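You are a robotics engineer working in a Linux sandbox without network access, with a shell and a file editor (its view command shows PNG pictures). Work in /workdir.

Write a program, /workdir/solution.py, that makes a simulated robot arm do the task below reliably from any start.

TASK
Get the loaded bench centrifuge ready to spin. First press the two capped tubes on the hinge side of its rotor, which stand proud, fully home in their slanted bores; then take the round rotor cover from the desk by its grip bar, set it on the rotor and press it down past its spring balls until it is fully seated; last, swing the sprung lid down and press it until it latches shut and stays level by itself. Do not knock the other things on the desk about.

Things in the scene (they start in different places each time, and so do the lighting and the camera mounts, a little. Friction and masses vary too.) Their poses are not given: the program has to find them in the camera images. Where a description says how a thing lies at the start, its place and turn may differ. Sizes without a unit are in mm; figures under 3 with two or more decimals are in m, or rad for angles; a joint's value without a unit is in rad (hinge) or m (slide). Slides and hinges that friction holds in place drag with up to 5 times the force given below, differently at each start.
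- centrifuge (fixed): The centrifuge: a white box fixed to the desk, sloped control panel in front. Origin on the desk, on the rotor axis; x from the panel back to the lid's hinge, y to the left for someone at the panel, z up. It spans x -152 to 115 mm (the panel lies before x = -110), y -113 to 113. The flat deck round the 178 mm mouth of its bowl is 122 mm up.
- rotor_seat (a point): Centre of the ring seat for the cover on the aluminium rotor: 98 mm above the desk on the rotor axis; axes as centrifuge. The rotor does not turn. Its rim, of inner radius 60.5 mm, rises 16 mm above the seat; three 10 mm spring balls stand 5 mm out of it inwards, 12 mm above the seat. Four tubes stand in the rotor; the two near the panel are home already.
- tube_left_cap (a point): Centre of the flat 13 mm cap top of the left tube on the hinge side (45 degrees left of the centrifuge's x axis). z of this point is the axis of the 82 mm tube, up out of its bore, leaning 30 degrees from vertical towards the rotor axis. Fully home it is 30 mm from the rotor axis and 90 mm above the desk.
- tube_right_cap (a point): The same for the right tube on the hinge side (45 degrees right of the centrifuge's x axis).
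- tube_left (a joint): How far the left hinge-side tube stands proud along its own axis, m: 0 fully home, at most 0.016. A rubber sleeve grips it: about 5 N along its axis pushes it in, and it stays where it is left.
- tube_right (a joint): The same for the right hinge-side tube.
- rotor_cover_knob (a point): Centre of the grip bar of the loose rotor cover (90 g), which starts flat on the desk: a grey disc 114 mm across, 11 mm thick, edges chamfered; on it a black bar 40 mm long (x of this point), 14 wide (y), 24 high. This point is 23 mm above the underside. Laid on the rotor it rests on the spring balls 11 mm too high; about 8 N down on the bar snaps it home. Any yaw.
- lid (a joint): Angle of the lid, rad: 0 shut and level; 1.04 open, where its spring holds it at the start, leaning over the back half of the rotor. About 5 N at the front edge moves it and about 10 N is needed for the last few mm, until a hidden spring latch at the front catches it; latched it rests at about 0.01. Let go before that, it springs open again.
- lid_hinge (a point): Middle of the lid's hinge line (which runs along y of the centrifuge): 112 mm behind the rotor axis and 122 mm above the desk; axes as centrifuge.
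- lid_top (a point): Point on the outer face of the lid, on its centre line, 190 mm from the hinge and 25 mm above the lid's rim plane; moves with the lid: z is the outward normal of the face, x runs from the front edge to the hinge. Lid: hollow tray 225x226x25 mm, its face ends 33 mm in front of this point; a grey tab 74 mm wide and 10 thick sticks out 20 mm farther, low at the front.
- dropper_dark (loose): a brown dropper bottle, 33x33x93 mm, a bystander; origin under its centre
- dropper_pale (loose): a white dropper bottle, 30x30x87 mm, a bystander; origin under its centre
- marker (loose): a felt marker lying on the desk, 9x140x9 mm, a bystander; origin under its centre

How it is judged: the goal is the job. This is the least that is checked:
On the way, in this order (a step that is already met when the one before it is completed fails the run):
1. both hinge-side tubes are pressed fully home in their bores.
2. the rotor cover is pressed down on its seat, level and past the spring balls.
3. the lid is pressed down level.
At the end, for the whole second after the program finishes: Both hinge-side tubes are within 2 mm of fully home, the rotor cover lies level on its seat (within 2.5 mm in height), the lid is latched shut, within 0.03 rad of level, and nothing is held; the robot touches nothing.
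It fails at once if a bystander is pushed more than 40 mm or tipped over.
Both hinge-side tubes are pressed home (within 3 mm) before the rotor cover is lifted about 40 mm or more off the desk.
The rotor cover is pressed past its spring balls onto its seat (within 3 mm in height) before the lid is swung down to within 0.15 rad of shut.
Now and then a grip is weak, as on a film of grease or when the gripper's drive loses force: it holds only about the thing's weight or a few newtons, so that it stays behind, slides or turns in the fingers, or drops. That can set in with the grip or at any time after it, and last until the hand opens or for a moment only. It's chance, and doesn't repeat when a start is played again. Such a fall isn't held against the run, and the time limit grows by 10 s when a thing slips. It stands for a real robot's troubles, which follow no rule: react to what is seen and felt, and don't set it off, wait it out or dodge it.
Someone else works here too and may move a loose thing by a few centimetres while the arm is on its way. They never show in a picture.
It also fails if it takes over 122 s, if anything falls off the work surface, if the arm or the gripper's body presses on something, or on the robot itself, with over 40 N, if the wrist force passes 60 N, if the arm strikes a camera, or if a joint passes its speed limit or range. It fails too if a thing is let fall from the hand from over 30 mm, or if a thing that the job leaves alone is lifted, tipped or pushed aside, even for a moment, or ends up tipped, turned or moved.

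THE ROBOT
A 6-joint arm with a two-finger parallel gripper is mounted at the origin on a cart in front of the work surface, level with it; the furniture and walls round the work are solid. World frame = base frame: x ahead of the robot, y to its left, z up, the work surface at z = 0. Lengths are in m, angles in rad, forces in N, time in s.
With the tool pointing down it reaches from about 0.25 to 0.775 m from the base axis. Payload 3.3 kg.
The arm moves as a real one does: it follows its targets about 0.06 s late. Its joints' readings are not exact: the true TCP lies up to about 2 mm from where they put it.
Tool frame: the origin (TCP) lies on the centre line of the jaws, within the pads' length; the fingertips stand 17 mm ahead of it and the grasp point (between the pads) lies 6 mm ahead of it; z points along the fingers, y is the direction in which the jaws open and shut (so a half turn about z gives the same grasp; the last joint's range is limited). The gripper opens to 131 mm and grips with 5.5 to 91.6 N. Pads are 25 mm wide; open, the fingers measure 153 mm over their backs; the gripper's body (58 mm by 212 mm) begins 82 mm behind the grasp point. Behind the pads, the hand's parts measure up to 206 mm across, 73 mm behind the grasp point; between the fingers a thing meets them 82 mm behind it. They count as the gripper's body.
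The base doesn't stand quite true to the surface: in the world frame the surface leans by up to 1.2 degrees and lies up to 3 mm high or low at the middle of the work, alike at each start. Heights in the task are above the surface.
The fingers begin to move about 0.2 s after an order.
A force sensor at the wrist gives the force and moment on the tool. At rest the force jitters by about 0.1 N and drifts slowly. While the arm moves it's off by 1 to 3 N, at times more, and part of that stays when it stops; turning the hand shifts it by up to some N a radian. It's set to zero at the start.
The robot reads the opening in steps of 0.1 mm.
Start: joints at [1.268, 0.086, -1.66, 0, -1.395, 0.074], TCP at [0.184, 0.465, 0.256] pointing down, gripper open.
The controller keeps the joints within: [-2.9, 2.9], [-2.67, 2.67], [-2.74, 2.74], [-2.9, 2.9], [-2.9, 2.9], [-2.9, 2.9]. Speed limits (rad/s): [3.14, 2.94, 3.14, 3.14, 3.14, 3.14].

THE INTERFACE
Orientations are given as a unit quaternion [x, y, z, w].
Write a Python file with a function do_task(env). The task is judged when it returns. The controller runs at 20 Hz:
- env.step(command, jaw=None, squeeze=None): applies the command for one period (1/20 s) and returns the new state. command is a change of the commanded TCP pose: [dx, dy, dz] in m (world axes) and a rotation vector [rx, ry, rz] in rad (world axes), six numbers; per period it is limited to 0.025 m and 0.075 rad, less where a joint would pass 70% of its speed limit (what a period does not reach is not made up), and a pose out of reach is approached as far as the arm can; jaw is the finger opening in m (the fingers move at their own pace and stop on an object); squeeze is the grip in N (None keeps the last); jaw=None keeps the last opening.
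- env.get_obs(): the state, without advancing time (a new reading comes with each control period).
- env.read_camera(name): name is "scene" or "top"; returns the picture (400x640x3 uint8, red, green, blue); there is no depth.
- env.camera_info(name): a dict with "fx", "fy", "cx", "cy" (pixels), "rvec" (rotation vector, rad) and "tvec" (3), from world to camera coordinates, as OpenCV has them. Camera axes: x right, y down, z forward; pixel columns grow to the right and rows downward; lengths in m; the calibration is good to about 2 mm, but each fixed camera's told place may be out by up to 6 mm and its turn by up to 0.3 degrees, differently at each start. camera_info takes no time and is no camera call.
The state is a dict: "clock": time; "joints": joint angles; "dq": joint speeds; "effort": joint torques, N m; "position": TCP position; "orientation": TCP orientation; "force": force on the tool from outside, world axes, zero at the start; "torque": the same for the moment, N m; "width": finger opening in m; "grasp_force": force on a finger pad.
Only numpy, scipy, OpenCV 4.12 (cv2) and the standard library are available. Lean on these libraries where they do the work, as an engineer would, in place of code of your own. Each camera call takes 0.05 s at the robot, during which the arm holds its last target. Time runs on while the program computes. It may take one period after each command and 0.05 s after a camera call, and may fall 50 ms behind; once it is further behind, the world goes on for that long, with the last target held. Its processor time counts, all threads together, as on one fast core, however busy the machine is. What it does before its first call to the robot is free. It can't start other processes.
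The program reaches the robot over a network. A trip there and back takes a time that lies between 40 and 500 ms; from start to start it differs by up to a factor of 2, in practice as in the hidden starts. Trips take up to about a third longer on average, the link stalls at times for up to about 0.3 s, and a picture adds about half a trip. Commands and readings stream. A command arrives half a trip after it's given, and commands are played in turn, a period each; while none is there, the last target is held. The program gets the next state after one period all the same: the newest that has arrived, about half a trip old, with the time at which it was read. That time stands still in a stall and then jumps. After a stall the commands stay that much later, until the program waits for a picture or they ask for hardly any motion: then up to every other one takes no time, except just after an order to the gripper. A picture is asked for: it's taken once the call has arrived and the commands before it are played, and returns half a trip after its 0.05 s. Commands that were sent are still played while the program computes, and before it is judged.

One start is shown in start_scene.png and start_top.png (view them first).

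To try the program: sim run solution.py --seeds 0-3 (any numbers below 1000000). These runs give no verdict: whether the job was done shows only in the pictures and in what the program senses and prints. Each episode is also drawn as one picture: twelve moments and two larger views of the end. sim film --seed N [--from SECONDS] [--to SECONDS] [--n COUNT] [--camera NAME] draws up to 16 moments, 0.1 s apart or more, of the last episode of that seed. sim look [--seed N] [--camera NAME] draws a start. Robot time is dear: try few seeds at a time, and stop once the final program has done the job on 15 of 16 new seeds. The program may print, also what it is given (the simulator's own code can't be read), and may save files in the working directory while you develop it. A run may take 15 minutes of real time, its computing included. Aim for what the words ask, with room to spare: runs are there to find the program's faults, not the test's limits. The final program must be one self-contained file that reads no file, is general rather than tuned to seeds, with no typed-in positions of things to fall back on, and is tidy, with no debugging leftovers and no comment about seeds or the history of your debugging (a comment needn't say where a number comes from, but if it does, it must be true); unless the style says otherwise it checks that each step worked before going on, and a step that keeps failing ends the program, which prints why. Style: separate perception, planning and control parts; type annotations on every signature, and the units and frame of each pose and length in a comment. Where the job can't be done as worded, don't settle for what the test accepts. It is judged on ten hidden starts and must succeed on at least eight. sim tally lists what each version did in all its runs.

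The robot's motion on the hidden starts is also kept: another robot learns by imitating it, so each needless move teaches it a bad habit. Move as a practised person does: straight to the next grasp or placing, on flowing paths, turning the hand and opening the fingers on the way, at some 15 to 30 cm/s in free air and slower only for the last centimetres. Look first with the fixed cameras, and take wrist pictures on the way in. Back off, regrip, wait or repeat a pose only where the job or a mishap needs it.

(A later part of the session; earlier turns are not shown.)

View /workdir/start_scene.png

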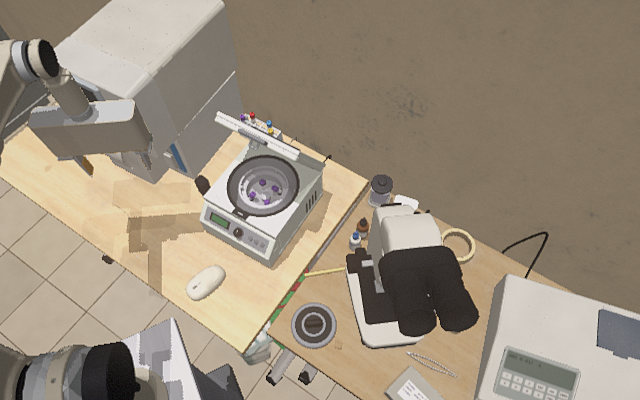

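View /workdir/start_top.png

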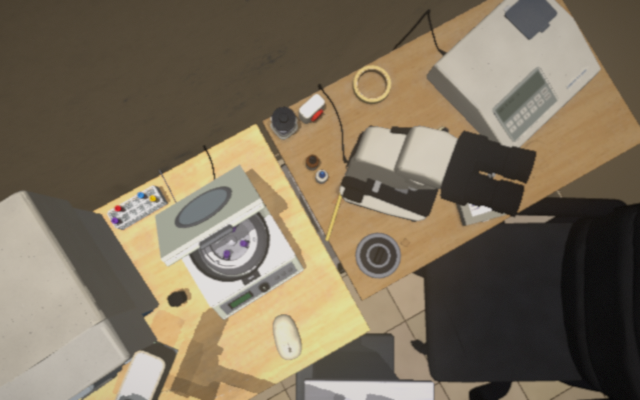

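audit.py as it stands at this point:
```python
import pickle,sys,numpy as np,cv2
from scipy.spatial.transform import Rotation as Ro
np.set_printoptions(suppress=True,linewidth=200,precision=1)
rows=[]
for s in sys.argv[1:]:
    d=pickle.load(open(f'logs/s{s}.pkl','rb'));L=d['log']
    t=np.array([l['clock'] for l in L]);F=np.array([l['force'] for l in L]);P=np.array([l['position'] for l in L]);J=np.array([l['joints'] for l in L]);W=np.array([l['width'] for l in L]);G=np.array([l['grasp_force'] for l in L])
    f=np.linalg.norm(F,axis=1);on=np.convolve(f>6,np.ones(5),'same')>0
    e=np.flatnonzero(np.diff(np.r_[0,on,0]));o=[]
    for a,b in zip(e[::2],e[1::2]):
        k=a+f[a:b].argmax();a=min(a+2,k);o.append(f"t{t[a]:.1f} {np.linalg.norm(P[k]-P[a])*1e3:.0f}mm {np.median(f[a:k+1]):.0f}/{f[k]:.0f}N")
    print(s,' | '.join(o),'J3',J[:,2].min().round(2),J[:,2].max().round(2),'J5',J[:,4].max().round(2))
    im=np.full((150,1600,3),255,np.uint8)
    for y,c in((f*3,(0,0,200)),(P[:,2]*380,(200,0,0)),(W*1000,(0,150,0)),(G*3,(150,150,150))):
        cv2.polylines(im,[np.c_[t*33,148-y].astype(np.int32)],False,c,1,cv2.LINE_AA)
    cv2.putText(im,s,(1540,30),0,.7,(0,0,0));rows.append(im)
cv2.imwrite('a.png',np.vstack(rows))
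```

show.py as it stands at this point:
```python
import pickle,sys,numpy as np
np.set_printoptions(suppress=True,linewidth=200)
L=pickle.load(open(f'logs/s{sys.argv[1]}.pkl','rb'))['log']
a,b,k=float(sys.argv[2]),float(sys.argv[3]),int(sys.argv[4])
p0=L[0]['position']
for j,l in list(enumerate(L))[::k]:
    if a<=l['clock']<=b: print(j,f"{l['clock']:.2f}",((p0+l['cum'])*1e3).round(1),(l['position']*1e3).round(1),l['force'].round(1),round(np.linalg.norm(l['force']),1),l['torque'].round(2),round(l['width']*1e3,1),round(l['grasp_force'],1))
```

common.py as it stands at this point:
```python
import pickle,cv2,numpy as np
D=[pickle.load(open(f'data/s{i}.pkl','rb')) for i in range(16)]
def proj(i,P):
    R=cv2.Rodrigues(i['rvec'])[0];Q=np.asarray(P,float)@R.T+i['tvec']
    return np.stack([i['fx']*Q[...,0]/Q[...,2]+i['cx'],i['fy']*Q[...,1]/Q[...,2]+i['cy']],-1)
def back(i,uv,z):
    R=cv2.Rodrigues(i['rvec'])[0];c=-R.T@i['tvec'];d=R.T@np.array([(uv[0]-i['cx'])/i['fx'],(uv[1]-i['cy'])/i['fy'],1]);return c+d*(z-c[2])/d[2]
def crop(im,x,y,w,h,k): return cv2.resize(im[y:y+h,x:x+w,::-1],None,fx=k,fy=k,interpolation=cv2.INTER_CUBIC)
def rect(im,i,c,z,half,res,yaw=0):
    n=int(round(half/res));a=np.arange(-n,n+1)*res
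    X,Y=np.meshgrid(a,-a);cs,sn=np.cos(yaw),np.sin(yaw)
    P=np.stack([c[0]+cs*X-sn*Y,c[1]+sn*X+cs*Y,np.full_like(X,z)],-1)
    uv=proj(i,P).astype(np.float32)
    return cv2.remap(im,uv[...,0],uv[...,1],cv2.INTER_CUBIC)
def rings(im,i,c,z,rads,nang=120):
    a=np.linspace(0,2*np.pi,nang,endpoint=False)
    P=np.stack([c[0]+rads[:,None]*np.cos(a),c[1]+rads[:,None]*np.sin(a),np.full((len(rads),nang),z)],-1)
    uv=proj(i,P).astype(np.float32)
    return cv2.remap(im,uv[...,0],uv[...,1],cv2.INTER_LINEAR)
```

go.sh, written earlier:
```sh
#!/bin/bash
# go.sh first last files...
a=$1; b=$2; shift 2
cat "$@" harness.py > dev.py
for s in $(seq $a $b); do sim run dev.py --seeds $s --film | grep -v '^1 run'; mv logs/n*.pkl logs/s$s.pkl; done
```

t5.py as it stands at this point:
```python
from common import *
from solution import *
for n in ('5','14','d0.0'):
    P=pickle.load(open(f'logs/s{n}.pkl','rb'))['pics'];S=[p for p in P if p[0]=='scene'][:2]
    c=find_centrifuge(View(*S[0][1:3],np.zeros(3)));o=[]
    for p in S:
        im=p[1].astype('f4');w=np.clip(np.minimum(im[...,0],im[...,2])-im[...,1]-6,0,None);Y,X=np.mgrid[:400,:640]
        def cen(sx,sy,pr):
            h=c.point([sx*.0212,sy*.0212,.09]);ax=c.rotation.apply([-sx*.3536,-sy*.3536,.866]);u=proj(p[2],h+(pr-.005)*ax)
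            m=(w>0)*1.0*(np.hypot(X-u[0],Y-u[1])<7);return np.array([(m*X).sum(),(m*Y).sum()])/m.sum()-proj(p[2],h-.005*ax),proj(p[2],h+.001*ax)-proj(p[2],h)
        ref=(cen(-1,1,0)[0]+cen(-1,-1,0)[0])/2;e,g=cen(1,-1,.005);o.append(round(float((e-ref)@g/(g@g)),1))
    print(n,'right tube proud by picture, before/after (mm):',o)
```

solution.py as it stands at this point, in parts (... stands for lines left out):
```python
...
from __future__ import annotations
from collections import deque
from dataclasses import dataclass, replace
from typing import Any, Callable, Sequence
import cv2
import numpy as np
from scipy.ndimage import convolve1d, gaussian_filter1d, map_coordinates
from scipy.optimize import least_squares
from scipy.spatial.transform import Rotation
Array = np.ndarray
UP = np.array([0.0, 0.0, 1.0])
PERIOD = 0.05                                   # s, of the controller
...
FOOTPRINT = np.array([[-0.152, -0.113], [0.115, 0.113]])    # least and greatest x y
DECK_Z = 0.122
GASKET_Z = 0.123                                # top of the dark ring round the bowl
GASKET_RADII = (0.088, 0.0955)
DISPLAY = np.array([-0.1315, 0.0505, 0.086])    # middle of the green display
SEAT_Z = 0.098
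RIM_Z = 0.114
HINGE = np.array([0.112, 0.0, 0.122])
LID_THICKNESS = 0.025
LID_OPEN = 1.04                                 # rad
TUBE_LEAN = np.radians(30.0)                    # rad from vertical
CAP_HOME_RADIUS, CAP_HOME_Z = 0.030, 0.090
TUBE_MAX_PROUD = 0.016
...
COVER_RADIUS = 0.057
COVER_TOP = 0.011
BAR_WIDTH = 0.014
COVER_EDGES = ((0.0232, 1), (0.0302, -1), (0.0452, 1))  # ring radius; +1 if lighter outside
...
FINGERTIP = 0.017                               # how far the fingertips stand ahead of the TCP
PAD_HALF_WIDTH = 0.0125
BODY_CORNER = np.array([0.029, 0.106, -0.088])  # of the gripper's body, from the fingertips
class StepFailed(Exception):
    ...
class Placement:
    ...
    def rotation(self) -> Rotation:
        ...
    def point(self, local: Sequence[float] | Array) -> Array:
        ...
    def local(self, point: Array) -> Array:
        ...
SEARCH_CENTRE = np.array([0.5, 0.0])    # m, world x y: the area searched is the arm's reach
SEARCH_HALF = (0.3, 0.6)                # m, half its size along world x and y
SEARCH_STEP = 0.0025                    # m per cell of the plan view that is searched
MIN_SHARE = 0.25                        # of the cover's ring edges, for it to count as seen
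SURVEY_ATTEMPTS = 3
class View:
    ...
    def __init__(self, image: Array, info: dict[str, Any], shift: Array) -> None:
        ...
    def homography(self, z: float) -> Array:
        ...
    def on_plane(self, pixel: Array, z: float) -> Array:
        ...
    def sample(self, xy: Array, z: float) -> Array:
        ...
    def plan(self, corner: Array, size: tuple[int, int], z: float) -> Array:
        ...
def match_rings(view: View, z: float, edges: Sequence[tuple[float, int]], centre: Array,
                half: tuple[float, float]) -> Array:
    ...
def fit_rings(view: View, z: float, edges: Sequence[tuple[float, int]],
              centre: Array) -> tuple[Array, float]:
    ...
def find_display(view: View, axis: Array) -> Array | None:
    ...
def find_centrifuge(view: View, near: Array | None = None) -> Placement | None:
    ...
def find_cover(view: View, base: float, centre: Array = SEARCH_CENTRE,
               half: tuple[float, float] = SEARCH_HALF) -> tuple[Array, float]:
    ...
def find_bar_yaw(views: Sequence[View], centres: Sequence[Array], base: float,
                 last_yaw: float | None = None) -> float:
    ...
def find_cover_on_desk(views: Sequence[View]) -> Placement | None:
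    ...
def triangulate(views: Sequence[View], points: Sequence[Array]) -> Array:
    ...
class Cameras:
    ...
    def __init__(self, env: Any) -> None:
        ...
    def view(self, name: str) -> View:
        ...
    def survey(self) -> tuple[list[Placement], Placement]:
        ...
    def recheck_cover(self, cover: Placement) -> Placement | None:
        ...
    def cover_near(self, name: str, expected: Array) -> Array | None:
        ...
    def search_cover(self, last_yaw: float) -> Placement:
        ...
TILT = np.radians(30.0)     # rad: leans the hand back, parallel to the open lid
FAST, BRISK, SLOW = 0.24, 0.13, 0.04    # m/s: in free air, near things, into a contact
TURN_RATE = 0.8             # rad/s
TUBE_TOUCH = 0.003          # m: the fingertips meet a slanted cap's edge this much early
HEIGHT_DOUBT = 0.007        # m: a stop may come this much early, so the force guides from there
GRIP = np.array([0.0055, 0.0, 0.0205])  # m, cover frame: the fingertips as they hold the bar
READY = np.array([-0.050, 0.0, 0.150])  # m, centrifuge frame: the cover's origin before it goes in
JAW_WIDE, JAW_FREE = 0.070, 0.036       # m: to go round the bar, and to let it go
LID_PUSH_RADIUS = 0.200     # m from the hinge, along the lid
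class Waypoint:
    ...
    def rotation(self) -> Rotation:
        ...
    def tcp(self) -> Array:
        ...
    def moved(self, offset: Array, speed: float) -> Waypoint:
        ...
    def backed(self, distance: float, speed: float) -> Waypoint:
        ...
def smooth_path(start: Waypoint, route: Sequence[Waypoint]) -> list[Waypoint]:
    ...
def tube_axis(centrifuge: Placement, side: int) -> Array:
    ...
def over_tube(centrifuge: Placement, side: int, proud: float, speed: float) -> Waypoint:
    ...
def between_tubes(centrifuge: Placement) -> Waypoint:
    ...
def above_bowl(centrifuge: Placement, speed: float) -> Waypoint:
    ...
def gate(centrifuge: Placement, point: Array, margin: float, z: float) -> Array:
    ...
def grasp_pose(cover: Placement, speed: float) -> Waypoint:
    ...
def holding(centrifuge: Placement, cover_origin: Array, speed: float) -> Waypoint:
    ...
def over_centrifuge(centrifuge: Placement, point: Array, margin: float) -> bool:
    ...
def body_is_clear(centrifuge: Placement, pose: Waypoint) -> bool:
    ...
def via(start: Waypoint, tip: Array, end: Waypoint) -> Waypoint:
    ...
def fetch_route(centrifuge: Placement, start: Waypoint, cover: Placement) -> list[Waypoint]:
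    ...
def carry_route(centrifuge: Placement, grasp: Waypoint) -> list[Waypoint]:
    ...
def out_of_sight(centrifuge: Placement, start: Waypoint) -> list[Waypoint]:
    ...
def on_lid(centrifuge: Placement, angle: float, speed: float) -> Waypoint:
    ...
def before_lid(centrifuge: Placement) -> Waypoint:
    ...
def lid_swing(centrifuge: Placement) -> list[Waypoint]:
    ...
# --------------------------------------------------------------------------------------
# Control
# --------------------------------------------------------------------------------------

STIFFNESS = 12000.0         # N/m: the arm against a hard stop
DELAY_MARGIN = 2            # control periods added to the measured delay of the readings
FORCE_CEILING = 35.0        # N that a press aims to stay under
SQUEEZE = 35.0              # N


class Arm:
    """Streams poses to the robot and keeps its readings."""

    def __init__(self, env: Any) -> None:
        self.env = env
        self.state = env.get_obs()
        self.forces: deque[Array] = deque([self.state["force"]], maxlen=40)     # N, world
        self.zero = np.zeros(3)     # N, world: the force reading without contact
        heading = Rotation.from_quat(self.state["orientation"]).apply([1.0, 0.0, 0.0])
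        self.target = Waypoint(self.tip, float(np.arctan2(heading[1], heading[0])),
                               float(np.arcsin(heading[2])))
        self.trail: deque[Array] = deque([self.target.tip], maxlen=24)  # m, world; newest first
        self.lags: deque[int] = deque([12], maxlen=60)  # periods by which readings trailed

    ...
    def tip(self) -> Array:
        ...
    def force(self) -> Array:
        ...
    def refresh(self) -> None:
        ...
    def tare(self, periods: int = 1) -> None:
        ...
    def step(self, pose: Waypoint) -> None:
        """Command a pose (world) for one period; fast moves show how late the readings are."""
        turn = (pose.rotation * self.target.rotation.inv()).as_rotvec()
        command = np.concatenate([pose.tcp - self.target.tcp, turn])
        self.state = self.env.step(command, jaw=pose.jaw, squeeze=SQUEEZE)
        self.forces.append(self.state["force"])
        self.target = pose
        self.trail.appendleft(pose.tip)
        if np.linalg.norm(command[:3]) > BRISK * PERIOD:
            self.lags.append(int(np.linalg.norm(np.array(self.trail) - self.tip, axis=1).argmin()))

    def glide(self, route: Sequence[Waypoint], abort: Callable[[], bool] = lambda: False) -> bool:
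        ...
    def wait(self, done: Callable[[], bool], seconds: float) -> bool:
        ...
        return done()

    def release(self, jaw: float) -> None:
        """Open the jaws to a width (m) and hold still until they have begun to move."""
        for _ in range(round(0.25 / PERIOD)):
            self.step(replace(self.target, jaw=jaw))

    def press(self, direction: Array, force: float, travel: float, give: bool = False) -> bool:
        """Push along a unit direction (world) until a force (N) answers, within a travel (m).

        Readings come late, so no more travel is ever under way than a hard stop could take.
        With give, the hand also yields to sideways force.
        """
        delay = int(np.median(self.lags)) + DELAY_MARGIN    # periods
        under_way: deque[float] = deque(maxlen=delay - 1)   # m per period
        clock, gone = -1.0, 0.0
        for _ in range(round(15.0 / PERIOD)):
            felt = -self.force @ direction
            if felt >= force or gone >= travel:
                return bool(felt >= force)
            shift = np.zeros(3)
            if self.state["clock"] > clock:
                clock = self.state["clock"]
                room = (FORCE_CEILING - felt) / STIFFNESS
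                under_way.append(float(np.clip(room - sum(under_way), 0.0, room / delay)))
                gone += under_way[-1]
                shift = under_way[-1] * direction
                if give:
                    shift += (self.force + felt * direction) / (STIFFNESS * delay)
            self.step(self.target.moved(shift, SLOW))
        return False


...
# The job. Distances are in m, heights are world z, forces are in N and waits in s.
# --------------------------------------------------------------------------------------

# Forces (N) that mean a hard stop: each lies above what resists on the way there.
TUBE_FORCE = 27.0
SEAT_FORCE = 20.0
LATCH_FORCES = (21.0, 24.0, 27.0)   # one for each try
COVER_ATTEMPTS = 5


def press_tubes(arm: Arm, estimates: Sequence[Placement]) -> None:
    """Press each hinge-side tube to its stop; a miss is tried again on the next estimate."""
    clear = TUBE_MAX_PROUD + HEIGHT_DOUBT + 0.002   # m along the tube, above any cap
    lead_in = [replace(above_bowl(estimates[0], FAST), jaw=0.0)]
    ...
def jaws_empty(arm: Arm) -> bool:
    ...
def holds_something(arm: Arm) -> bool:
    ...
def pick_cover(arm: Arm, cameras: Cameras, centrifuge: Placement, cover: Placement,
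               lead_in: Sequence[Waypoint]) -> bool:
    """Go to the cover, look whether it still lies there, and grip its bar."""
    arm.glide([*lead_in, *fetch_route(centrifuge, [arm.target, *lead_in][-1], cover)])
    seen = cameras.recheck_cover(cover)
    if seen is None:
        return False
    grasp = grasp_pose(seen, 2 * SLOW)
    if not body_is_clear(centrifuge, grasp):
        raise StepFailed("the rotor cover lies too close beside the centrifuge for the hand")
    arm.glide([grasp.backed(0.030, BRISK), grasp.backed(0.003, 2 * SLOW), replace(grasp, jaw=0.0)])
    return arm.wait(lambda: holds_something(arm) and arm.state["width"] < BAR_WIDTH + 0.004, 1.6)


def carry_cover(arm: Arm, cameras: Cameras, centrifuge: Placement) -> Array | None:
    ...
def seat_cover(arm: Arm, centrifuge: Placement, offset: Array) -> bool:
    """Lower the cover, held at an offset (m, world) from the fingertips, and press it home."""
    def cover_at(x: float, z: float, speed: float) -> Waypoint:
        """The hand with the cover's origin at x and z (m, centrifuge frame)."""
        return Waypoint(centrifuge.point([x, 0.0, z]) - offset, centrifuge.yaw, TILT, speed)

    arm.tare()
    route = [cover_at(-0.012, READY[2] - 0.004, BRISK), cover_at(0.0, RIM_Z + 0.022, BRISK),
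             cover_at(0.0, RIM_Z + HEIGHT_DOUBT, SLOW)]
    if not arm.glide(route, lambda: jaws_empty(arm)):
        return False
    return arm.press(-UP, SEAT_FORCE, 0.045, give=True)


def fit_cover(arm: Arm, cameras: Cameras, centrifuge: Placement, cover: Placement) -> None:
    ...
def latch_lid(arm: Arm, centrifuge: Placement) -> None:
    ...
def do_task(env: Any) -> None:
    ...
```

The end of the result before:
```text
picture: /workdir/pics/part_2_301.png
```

```bash
cd /workdir; sed 's/^COVER_ATTEMPTS = 5/COVER_ATTEMPTS = 1/' solution.py > one.py; ./go.sh 301 301 one.py; python3 audit.py 301; python3 show.py 301 18.5 26 4 | cut -c1-130
cat > t6.py <<'E'
from common import *
from solution import *
import sys
for n in sys.argv[1:]:
    P=pickle.load(open(f'logs/s{n}.pkl','rb'))['pics'];V=[View(p[1],p[2],np.zeros(3)) for p in P]
    a=find_centrifuge(V[0]);b=find_centrifuge(V[1],a.origin[:2]);k=[i for i,p in enumerate(P) if p[0]=='scene'][-1]
    c,sh=find_cover(V[k],SEAT_Z,a.origin[:2],(.03,.03));a2=fit_rings(V[k],GASKET_Z,((GASKET_RADII[1],1),),a.origin[:2])
    print(n,(a.origin*1e3).round(1),((a.origin-b.origin)*1e3).round(1),((c-a.origin[:2])*1e3).round(1),round(sh,2),((a2[0]-a.origin[:2])*1e3).round(1),a2[1],fit_rings(V[0],GASKET_Z,((GASKET_RADII[1],1),),a.origin[:2])[1])
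o=[rect(P[j][1],P[j][2],q.origin,z,.12,.0004)[...,::-1].copy() for j,q,z in((0,a,.123),(1,b,.123),(k,a,.109))]
for i in o[:2]: cv2.circle(i,(300,300),239,(0,255,0),1)
cv2.circle(o[2],(300,300),113,(0,255,0),1)
cv2.imwrite('z.png',np.hstack(o))
E
python3 t6.py 209 301
```

View /workdir/z.png

```text
seed 301: ran (33.25 s, 0.05 s of it while the program computed)
  peaks (forces smoothed over 0.04 s; joint_speed as a share of its limit): {'wrist_N': 34.81, 'joint_speed': 0.47}; upsets: ['rotor_cover was moved 23 mm at 12.0 s']
  printed:
    The left tube is at its stop, -1.3 mm from the plan.
    The right tube is at its stop, -2.4 mm from the plan.
    The cover is seated; it is seen 1.0 mm from the seat's centre.
    The lid stays latched; it stopped -2.0 mm from the plan.
seed 301 drawn, picture: /workdir/pics/film_93_301.png
301 t3.7 14mm 11/33N | t7.7 13mm 11/30N | t20.3 9mm 7/10N | t22.1 2mm 19/30N | t28.0 8mm 8/15N | t30.0 2mm 21/27N J3 -2.38 -0.93 J5 -0.42
340 18.62 [521.5 296.5 157.9] [521.4 297.2 167.5] [ 2.2  2.5 -1.6] 3.7 [-0.39  0.73 -0.07] 13.7 34.9
344 18.78 [521.4 296.5 157. ] [523.  298.6 164.5] [ 1.8  2.2 -0.6] 2.9 [-0.33  0.68 -0.07] 13.7 34.9
348 19.01 [521.4 296.5 155.5] [521.7 297.  158.4] [ 2.   2.3 -1.4] 3.3 [-0.38  0.72 -0.08] 13.7 34.9
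352 19.21 [521.5 296.5 154.1] [521.8 297.  157.6] [ 2.3  2.5 -0.8] 3.5 [-0.36  0.7  -0.07] 13.7 34.9
356 19.42 [521.5 296.5 152.6] [521.6 296.7 155.4] [ 2.   2.6 -1.2] 3.5 [-0.37  0.71 -0.08] 13.7 34.9
360 19.60 [521.5 296.5 151.2] [521.6 296.7 154.1] [ 2.   2.5 -1.1] 3.4 [-0.36  0.7  -0.07] 13.7 34.9
364 19.79 [521.5 296.5 149.7] [521.6 296.7 152.6] [ 2.1  2.4 -1.2] 3.4 [-0.36  0.72 -0.08] 13.7 34.9
368 20.02 [521.5 296.5 148.3] [521.6 296.7 151. ] [ 1.6  2.2 -0.6] 2.8 [-0.36  0.73 -0.07] 13.7 34.9
372 20.22 [521.4 296.5 147.2] [521.7 296.8 150. ] [-2.3  0.1  4.4] 5.0 [-0.41  0.78 -0.07] 13.7 35.0
376 20.42 [521.2 296.4 146. ] [521.9 296.9 148.8] [-2.7 -0.5  6.8] 7.4 [-0.42  0.64 -0.12] 13.7 35.0
380 20.61 [521.  296.3 145. ] [522.1 296.9 148.3] [-2.  -1.7  8.2] 8.6 [-0.55  0.4  -0.27] 13.7 35.0
384 20.78 [520.9 296.1 143.9] [522.1 296.6 147.1] [3.4 0.2 3. ] 4.6 [-0.56  0.15 -0.31] 13.7 35.0
388 21.02 [521.  296.1 142.6] [521.9 296.7 145.9] [4.8 2.6 3. ] 6.3 [-0.13 -0.17 -0.15] 13.7 35.0
392 21.22 [521.1 296.1 141.4] [521.2 296.3 143.8] [ 6.7  5.1 -1.2] 8.5 [ 0.08 -0.29 -0.05] 13.7 34.9
396 21.42 [521.2 296.2 139.9] [520.4 295.8 141.3] [ 6.5  4.9 -5.2] 9.7 [-0.09  0.05 -0.11] 13.7 34.9
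400 21.57 [521.4 296.3 138.2] [520.2 295.7 140.2] [ 2.5  6.  -6.5] 9.2 [0.23 0.95 0.26] 13.7 35.0
404 21.81 [521.4 296.3 137.5] [520.6 295.8 139. ] [ 1.1  2.  -3.5] 4.2 [-0.42  1.13 -0.07] 13.7 35.0
408 22.02 [521.3 296.3 136.3] [521.2 296.1 138.9] [-3.8 -1.7  3.5] 5.4 [-0.79  1.43 -0.2 ] 13.7 35.0
412 22.19 [521.  296.1 135.2] [521.7 296.5 138.9] [-5.4 -2.1  6.6] 8.8 [-0.74  1.44 -0.15] 13.7 35.1
416 22.40 [520.7 295.9 134.6] [522.4 296.9 138.8] [-7.9 -4.  14.6] 17.1 [-0.73  1.22 -0.28] 13.7 35.1
420 22.62 [520.2 295.6 133.9] [522.8 297.1 138.8] [-9.3 -5.1 19.8] 22.4 [-0.73  1.04 -0.34] 13.7 35.1
424 22.82 [520.2 295.6 133.9] [522.9 297.2 138.8] [-10.5  -5.7  24.4] 27.2 [-0.65  0.84 -0.37] 13.7 35.1
428 23.02 [519.3 295.1 135.8] [523.1 297.3 138.8] [-11.4  -6.3  27.2] 30.1 [-0.61  0.76 -0.38] 13.7 35.2
432 23.22 [511.5 291.3 152.1] [521.6 296.3 136.1] [ 2.   2.4 -0.1] 3.1 [-0.31  0.61 -0.07] 32.0 0.0
436 23.40 [500.3 285.6 188.2] [519.  294.2 136.5] [ 2.   2.3 -1.1] 3.2 [-0.33  0.62 -0.07] 35.9 0.0
440 23.59 [489.5 279.8 234.4] [507.7 286.7 156.3] [ 1.2  1.7 -1.7] 2.7 [-0.35  0.64 -0.08] 36.0 0.0
444 23.81 [478.8 274.  280.9] [494.7 280.6 200.4] [ 1.9  2.5 -0.9] 3.3 [-0.28  0.53 -0.07] 36.0 0.0
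448 24.01 [468.4 268.3 326.2] [484.  277.2 248.1] [ 1.5  1.6 -0.4] 2.2 [-0.24  0.46 -0.07] 36.0 0.0
452 24.20 [462.9 265.4 350. ] [473.7 272.1 292.6] [ 1.5  2.1 -0.9] 2.8 [-0.22  0.41 -0.05] 36.0 0.0
456 24.84 [462.7 265.3 351.6] [461.8 265.  350.7] [ 1.   2.  -0.3] 2.2 [-0.17  0.31 -0.06] 36.0 0.0
460 25.04 [474.7 271.1 361. ] [462.5 265.2 351.6] [ 1.   1.9 -0.2] 2.1 [-0.18  0.31 -0.03] 36.0 0.0
464 25.24 [511.1 288.8 377. ] [464.8 266.3 355.1] [-0.4  0.7 -1. ] 1.3 [-0.22  0.43 -0.04] 34.3 0.0
468 25.43 [551.9 308.6 376.9] [486.1 276.7 371.5] [-2.  -0.3 -0.9] 2.3 [-0.18  0.36 -0.02] 2.6 0.0
472 25.64 [571.8 318.2 360.3] [532.1 299.1 380.4] [0.1 1.8 0.9] 2.0 [-0.03  0.04  0.  ] 0.4 0.0
476 25.84 [578.4 321.4 338. ] [566.9 315.9 369.6] [1.2 2.2 0.9] 2.7 [ 0.06 -0.1  -0.  ] 0.4 0.0
480 25.98 [571.7 318.2 326.4] [574.  319.2 355.2] [ 0.1  0.9 -0.4] 1.0 [0.   0.01 0.  ] 0.4 0.0
209 [491. 334.   0.] [-3.5 10.4  0. ] [-0.3  0.7] 0.8 [-0.1 -0.5] 0.6111111111111112 0.6666666666666666
301 [528.3 300.    0. ] [6.6 9.  0. ] [-0.4  0.9] 0.7 [-0.  -0.2] 0.75 0.75
```

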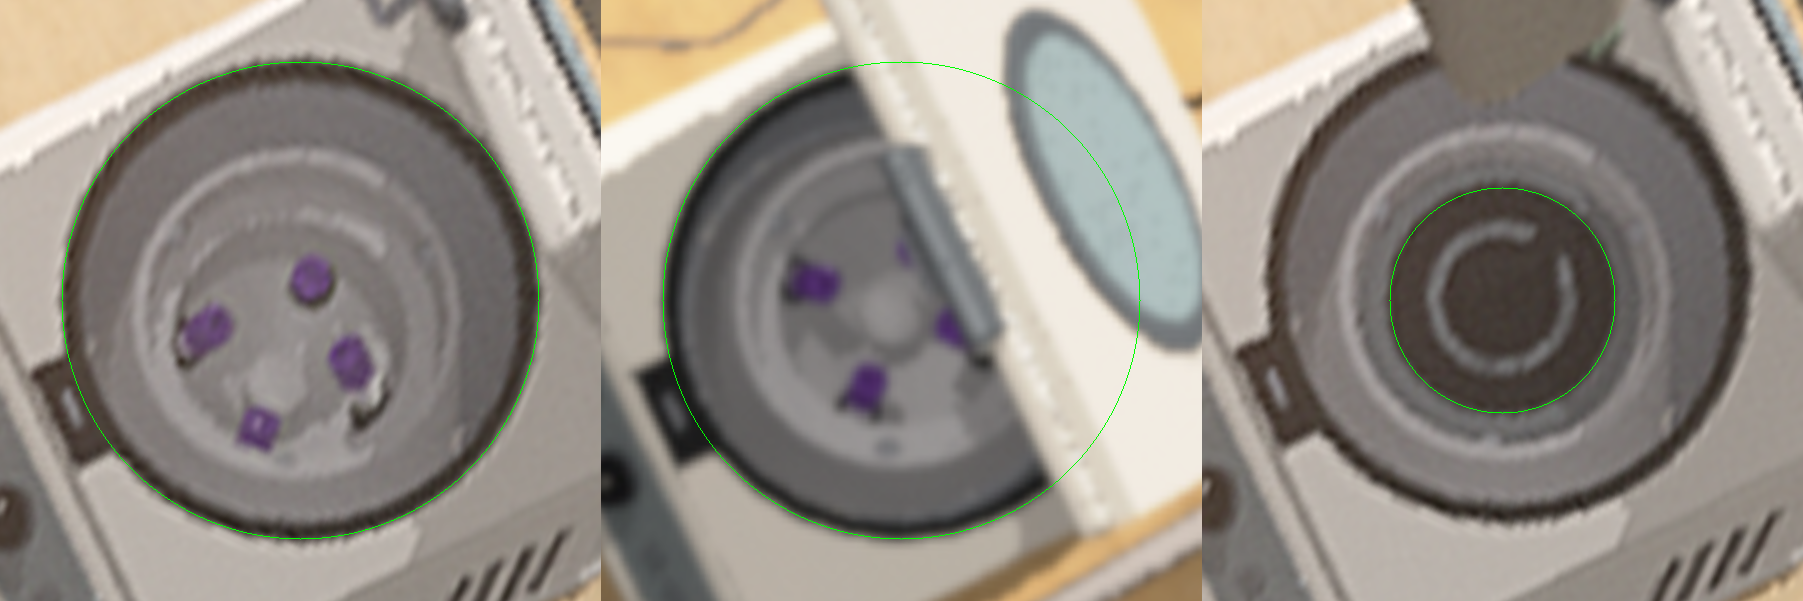

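```bash
cd /workdir; cat > t7.py <<'E'
from common import *
from solution import *
F=cv2.imread('pics/film_88_301.png')[...,::-1];print(F.shape)
P=pickle.load(open('logs/s301.pkl','rb'))['pics'];o=[]
for im,p in((F[675:,600:],P[0]),(F[675:,:600],P[1])):
    i=dict(p[2]);i.update(fx=i['fx']*1.125,fy=i['fy']*1.125,cx=299.5,cy=224.5);im=np.ascontiguousarray(im)
    v=View(im,i,np.zeros(3));e=((GASKET_RADII[0],-1),(GASKET_RADII[1],1))
    a,s=fit_rings(v,GASKET_Z,e[1:],match_rings(v,GASKET_Z,e,np.array([.525,.3]),(.05,.05)));c,sh=find_cover(v,SEAT_Z,a,(.03,.03));print(a,s,(c-a)*1e3,sh)
    o.append(rect(im,i,a,.109,.12,.0003)[...,::-1].copy());cv2.circle(o[-1],(400,400),151,(0,255,0),1)
cv2.imwrite('z.png',np.hstack(o))
E
python3 t7.py
```

View /workdir/z.png

View /workdir/pics/part_2_301.png

```text
(1125, 1200, 3)
[0.52872515 0.29900965] 0.75 [7.27112826 6.19932751] 0.4861111111111111
[0.55000009 0.29803359] 0.16666666666666666 [-19.83833728  -6.6454332 ] 0.5694444444444444
```

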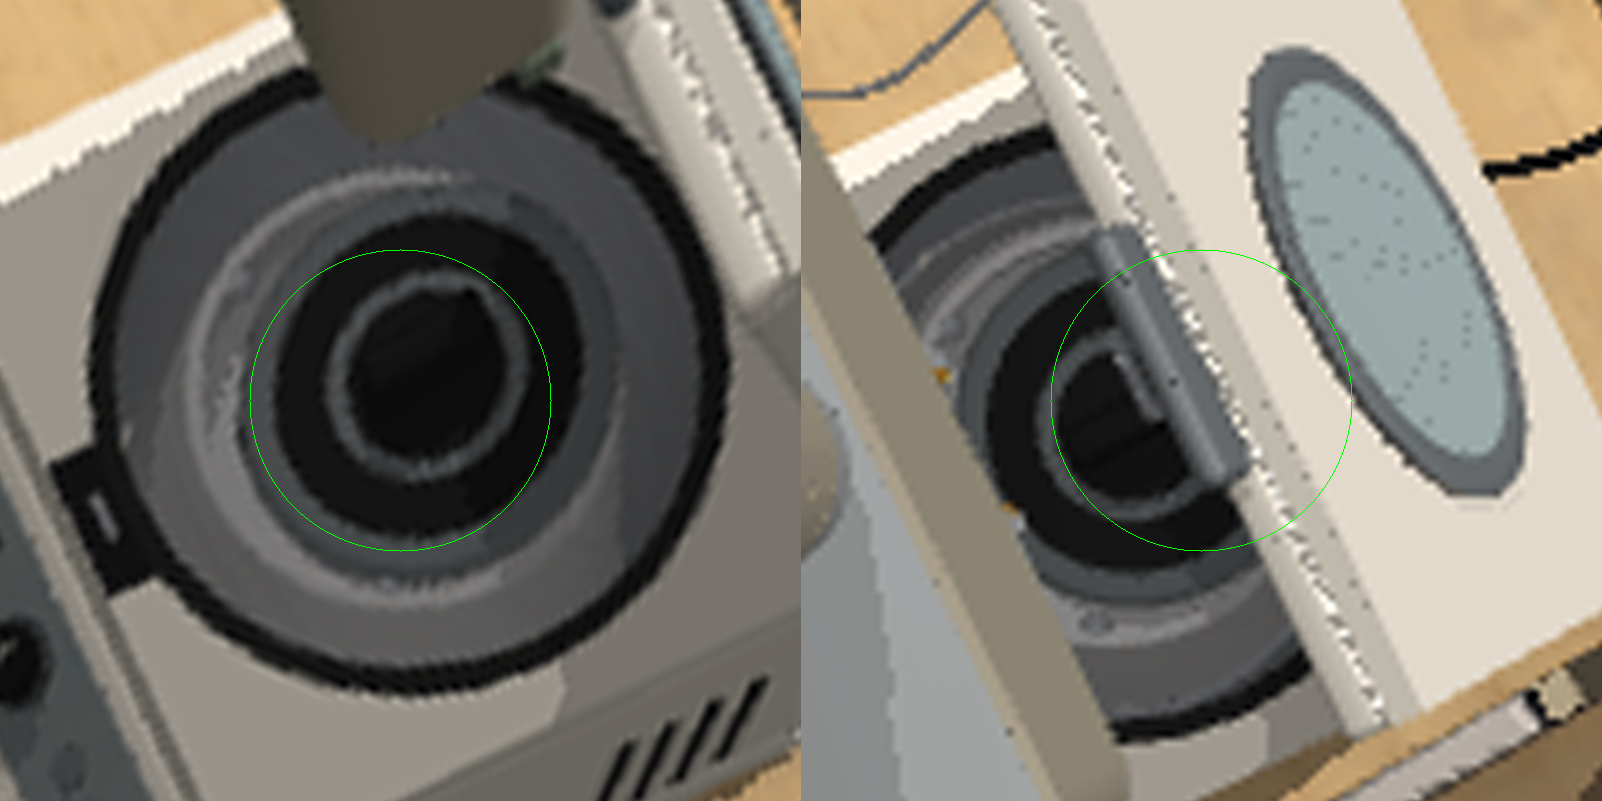

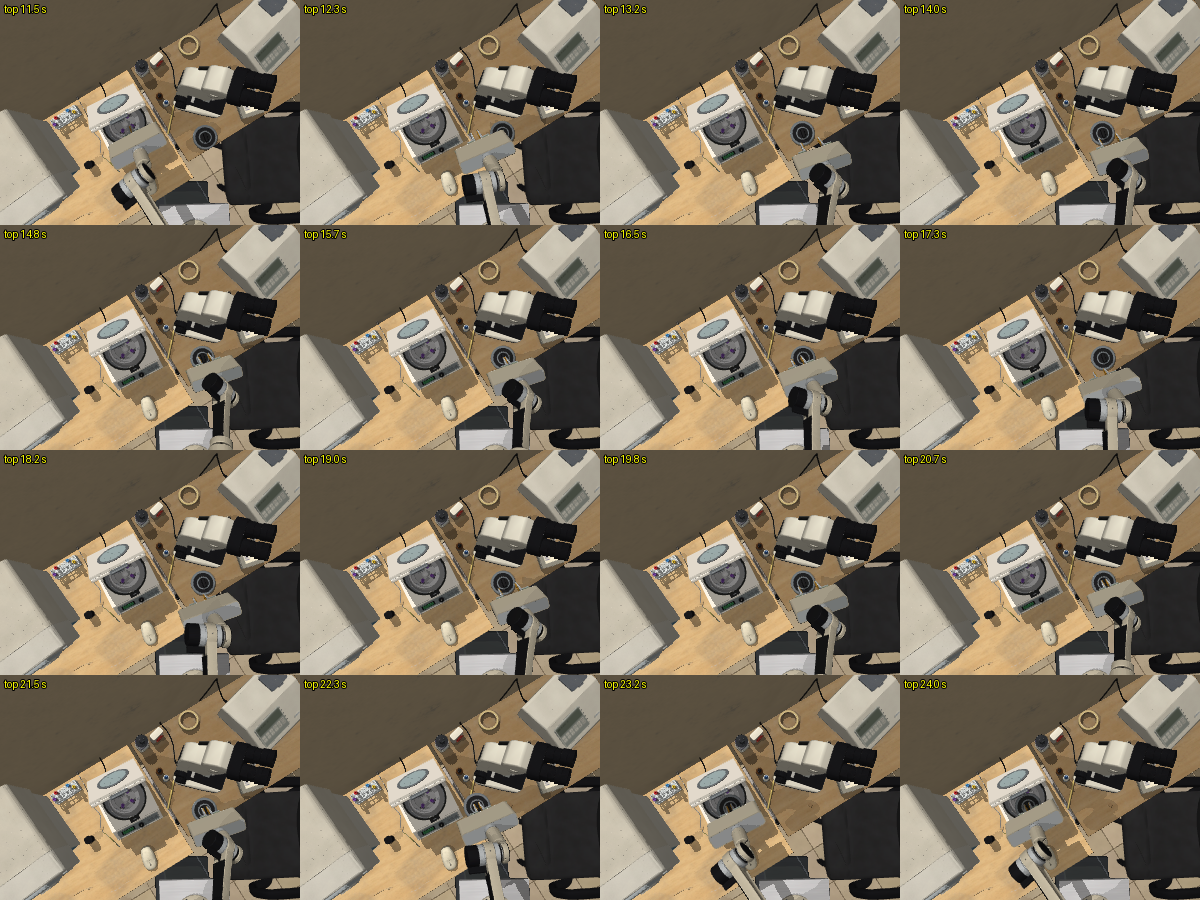

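```bash
cd /workdir; cp solution.py v1.py; python3 - <<'E'
s=open('solution.py').read()
def rep(a,b):
    global s
    assert s.count(a)==1,a
    s=s.replace(a,b)
rep('''SQUEEZE = 35.0              # N
''','''FIRM, LIGHT = 35.0, 6.0     # N of grip: to carry and press, and to let a held thing settle
BEARING_FORCE = 6.0         # N: a thing that is set down bears on its support
''')
rep('squeeze=SQUEEZE','squeeze=self.squeeze')
rep('''        heading = Rotation''','''        self.squeeze = FIRM         # N
        heading = Rotation''')
rep('''travel: float, give: bool = False)''','''travel: float, settle: bool = False)''')
rep('''        With give, the hand also yields to sideways force.
''','''        With settle, the hand yields to sideways force, and grips firmly once its load bears.
''')
rep('''                if give:
                    shift += (self.force + felt * direction) / (STIFFNESS * delay)
''','''                if settle:
                    shift += (self.force + felt * direction) / (STIFFNESS * delay)
            if settle and felt > BEARING_FORCE:
                self.squeeze = FIRM
''')
rep('''    """Lower the cover, held at an offset (m, world) from the fingertips, and press it home."""
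''','''    """Lower the cover, held at an offset (m, world) from the fingertips, and press it home.

    It goes down in a light grip, so that it levels itself if it has turned in the fingers.
    """
''')
rep('''    route = [cover_at(-0.012''','''    if arm.state["grasp_force"] > FIRM / 2:
        arm.squeeze = LIGHT
    route = [cover_at(-0.012''')
rep('give=True','settle=True')
rep('''    grasp = grasp_pose(seen, 2 * SLOW)
''','''    arm.squeeze = FIRM
    grasp = grasp_pose(seen, 2 * SLOW)
''')
open('solution.py','w').write(s)
E
cat > pitch.py <<'E'

_gp=grasp_pose; _sc=seat_cover; _n=[0]; COVER_ATTEMPTS=2
def grasp_pose(c,sp):
    g=_gp(c,sp); return replace(g,tilt=g.tilt+np.radians(PITCH)) if _n[0]==0 else g
def seat_cover(*a):
    _n[0]+=1; print('offset',a[1].rotation.inv().apply(a[2])*1e3); return _sc(*a)
def latch_lid(*a): pass
def press_tubes(arm,e):
    arm.glide([replace(above_bowl(e[0],FAST),jaw=0.),over_tube(e[0],1,.025,BRISK),over_tube(e[0],1,.001,SLOW),over_tube(e[0],1,.025,BRISK),between_tubes(e[0]),over_tube(e[0],-1,.025,BRISK),over_tube(e[0],-1,.001,SLOW)])
E
sed 's/PITCH/-14/' pitch.py > d1.py; echo OLD; ./go.sh 301 301 v1.py d1.py; echo NEW; ./go.sh 301 301 solution.py d1.py; python3 audit.py 301;  python3 show.py 301 12 22 4 | cut -c1-130
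```

```text
OLD
seed 301: ran (33.14 s, 0.13 s of it while the program computed)
  peaks (forces smoothed over 0.04 s; joint_speed as a share of its limit): {'wrist_N': 28.04, 'joint_speed': 0.5}; upsets: ['rotor_cover was moved 23 mm at 6.5 s']
  printed:
    offset [ -3.11165851  -2.30801312 -21.74404155]
    The cover is not on its seat; looking for it.
    offset [ -8.61405583  -0.95413839 -23.36359175]
    Stopped: the rotor cover could not be seated.
seed 301 drawn, picture: /workdir/pics/film_94_301.png
NEW
seed 301: ran (25.82 s, 0.12 s of it while the program computed)
  peaks (forces smoothed over 0.04 s; joint_speed as a share of its limit): {'wrist_N': 20.75, 'joint_speed': 0.31}; upsets: ['rotor_cover was moved 23 mm at 6.5 s']
  printed:
    The cover is not on its seat; looking for it.
    offset [ -2.59271137  -2.371283   -21.99567751]
    Stopped: the rotor cover could not be seated.
seed 301 drawn, picture: /workdir/pics/film_95_301.png
301 t3.7 3mm 12/12N | t4.7 9mm 13/13N | t20.6 7mm 15/22N J3 -2.24 -1.66 J5 -0.42
208 12.46 [415.7 -14.6 180.6] [412.3 -10.8 188.1] [ 1.6  2.1 -0.2] 2.7 [-0.17  0.43 -0.04] 36.0 0.0
212 12.67 [431.9 -31.  148.8] [411.9 -11.3 186.7] [1.2 2.6 0.9] 3.0 [-0.13  0.42 -0.05] 36.0 0.0
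216 12.87 [451.2 -50.5 111. ] [419.5 -21.1 165.1] [1.1 2.8 0. ] 3.0 [-0.12  0.44 -0.03] 62.6 0.0
220 13.06 [461.1 -60.5  91.4] [436.9 -39.8 127.3] [ 1.5  2.8 -0.9] 3.3 [-0.14  0.37 -0.04] 69.8 0.0
224 13.68 [461.7 -61.1  90.2] [460.4 -60.9  89.4] [ 1.2  2.  -0.1] 2.3 [-0.13  0.35 -0.04] 70.0 0.0
228 13.89 [464.  -60.3  82.1] [461.4 -61.1  90.5] [ 1.2  2.  -0.2] 2.3 [-0.13  0.35 -0.03] 70.0 0.0
232 14.07 [469.6 -58.5  62.6] [462.7 -61.3  90.8] [0.9 2.5 0.4] 2.7 [-0.11  0.35 -0.04] 70.0 0.0
236 14.30 [474.  -57.1  46.8] [468.8 -60.6  75. ] [1.7 2.2 0.4] 2.9 [-0.13  0.34 -0.04] 70.0 0.0
240 14.50 [476.4 -56.4  38.2] [472.3 -57.9  53.8] [ 1.3  1.9 -0.5] 2.4 [-0.12  0.36 -0.03] 70.0 0.0
244 14.70 [476.6 -56.3  37.4] [475.  -56.4  40.4] [ 1.3  2.1 -0.3] 2.5 [-0.12  0.34 -0.04] 70.0 0.0
248 14.88 [476.6 -56.3  37.4] [475.6 -56.   37. ] [1.4 2.1 0.1] 2.5 [-0.11  0.33 -0.03] 57.3 0.0
252 15.10 [476.6 -56.3  37.4] [476.3 -56.1  37.4] [ 1.1  2.5 -0.9] 2.9 [-0.06  0.42 -0.03] 13.7 35.0
256 15.30 [475.3 -56.7  42. ] [476.3 -56.1  37.4] [ 1.3  2.1 -0.8] 2.6 [-0.13  0.4  -0.03] 13.7 35.0
260 15.47 [470.  -57.5  62.6] [476.3 -56.1  37.4] [ 1.3  2.1 -0.8] 2.6 [-0.11  0.4  -0.03] 13.7 35.0
264 15.69 [468.8 -41.9  90.6] [474.2 -55.   49.6] [ 0.3  2.2 -1.5] 2.7 [-0.13  0.42 -0.03] 13.7 35.0
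268 15.88 [473.4  -7.7 121.8] [471.2 -54.   76.8] [ 0.8  0.5 -2.2] 2.4 [-0.29  0.45 -0.08] 13.7 35.0
272 16.10 [478.5  27.7 153.3] [473.4 -26.1 109.5] [ 1.3  1.7 -2. ] 2.9 [-0.19  0.44 -0.05] 13.7 35.0
276 16.30 [482.5  65.1 179.6] [476.1  10.  139.1] [ 1.6  1.5 -1.8] 2.8 [-0.2   0.51 -0.04] 13.7 35.0
280 16.49 [482.4 110.2 186. ] [481.2  44.3 168.9] [ 1.5  1.9 -1. ] 2.6 [-0.23  0.52 -0.05] 13.7 35.0
284 16.70 [480.9 157.9 185.8] [483.   86.9 187.9] [ 0.5  1.6 -1.4] 2.2 [-0.28  0.63 -0.05] 13.7 35.0
288 16.89 [479.4 205.6 185.6] [483.3 132.7 191.1] [ 1.3  2.5 -1.2] 3.0 [-0.28  0.62 -0.06] 13.7 35.0
292 17.09 [478.  250.9 185.3] [482.  180.6 193.1] [ 1.5  2.4 -1.3] 3.1 [-0.3   0.65 -0.07] 13.7 35.0
296 17.27 [477.3 271.5 185.2] [479.3 221.5 190.9] [ 1.6  3.4 -1.5] 4.0 [-0.3   0.67 -0.06] 13.7 35.0
300 17.89 [477.9 272.7 185.2] [477.3 271.9 186.2] [ 2.1  2.3 -1. ] 3.3 [-0.35  0.72 -0.06] 13.7 35.0
304 18.10 [489.1 279.1 184.2] [477.6 272.  185.8] [ 2.1  2.3 -1. ] 3.2 [-0.36  0.72 -0.07] 14.0 6.0
308 18.30 [509.2 290.2 178.8] [482.  275.5 185.8] [ 1.1  1.8 -0.9] 2.3 [-0.42  0.77 -0.09] 14.0 6.0
312 18.50 [518.2 294.8 168.6] [500.  287.6 183.5] [ 2.7  2.7 -0.7] 3.9 [-0.34  0.68 -0.06] 14.0 6.0
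316 18.67 [518.6 295.  160.9] [513.9 294.7 176.1] [ 2.6  3.3 -0.5] 4.2 [-0.31  0.64 -0.07] 14.0 6.0
320 18.89 [518.6 295.  157.8] [519.9 297.1 166.8] [ 2.1  2.7 -0.7] 3.5 [-0.34  0.66 -0.08] 14.0 6.0
324 19.10 [518.6 295.  157. ] [519.2 296.  160.5] [ 2.   2.2 -1.6] 3.4 [-0.38  0.75 -0.08] 14.0 6.0
328 19.27 [518.6 295.  155.5] [518.9 295.5 158.6] [ 2.   2.4 -1. ] 3.3 [-0.36  0.72 -0.08] 14.0 6.0
332 19.50 [518.6 295.1 154.1] [518.9 295.4 157.1] [ 1.9  2.5 -1.1] 3.4 [-0.37  0.71 -0.08] 14.0 6.0
336 19.70 [518.6 295.1 152.6] [518.8 295.3 155.3] [ 1.9  2.6 -1.1] 3.4 [-0.37  0.71 -0.08] 14.0 6.0
340 19.90 [518.6 295.1 151.1] [518.9 295.3 153.9] [ 2.6  1.9 -0.6] 3.3 [-0.43  0.54 -0.16] 14.0 6.0
344 20.09 [518.7 295.1 149.7] [518.9 295.2 152.5] [ 3.3  1.8 -1. ] 3.9 [-0.49  0.44 -0.21] 14.0 6.0
348 20.28 [518.7 295.  148.2] [518.8 295.2 151. ] [ 3.   1.9 -0.4] 3.6 [-0.42  0.41 -0.18] 14.0 6.0
352 20.50 [518.8 295.  147. ] [519.3 295.7 150.1] [3.4 3.1 1.8] 5.0 [-0.13  0.19 -0.07] 13.9 6.0
356 20.67 [518.9 295.1 145.7] [519.6 295.9 149.4] [5.1 3.8 3.5] 7.2 [ 0.08 -0.26 -0.11] 13.9 6.0
360 20.90 [519.  295.2 144.5] [520.  296.1 148.3] [7.4 4.1 5. ] 9.8 [ 0.24 -0.88 -0.16] 13.9 6.0
364 21.09 [519.3 295.2 143.3] [520.4 296.3 147.3] [7.8 4.2 5.3] 10.3 [ 0.31 -0.96 -0.16] 13.9 6.0
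368 21.29 [519.5 295.3 142.1] [520.7 296.3 146.3] [6.2 3.6 8.8] 11.3 [ 0.29 -0.88 -0.16] 13.7 35.0
372 21.50 [519.6 295.3 141.6] [521.3 296.5 145.9] [ 3.2  1.4 13.9] 14.3 [ 0.11 -0.86 -0.23] 13.7 35.0
376 21.57 [519.7 295.3 141. ] [521.5 296.6 145.7] [ 2.9  0.9 14.7] 15.0 [ 0.1  -0.98 -0.26] 13.7 35.0
380 21.90 [519.7 295.3 140.5] [522.  296.8 145.3] [ 2.3  0.4 16.2] 16.3 [ 0.13 -1.11 -0.28] 13.7 35.0
```

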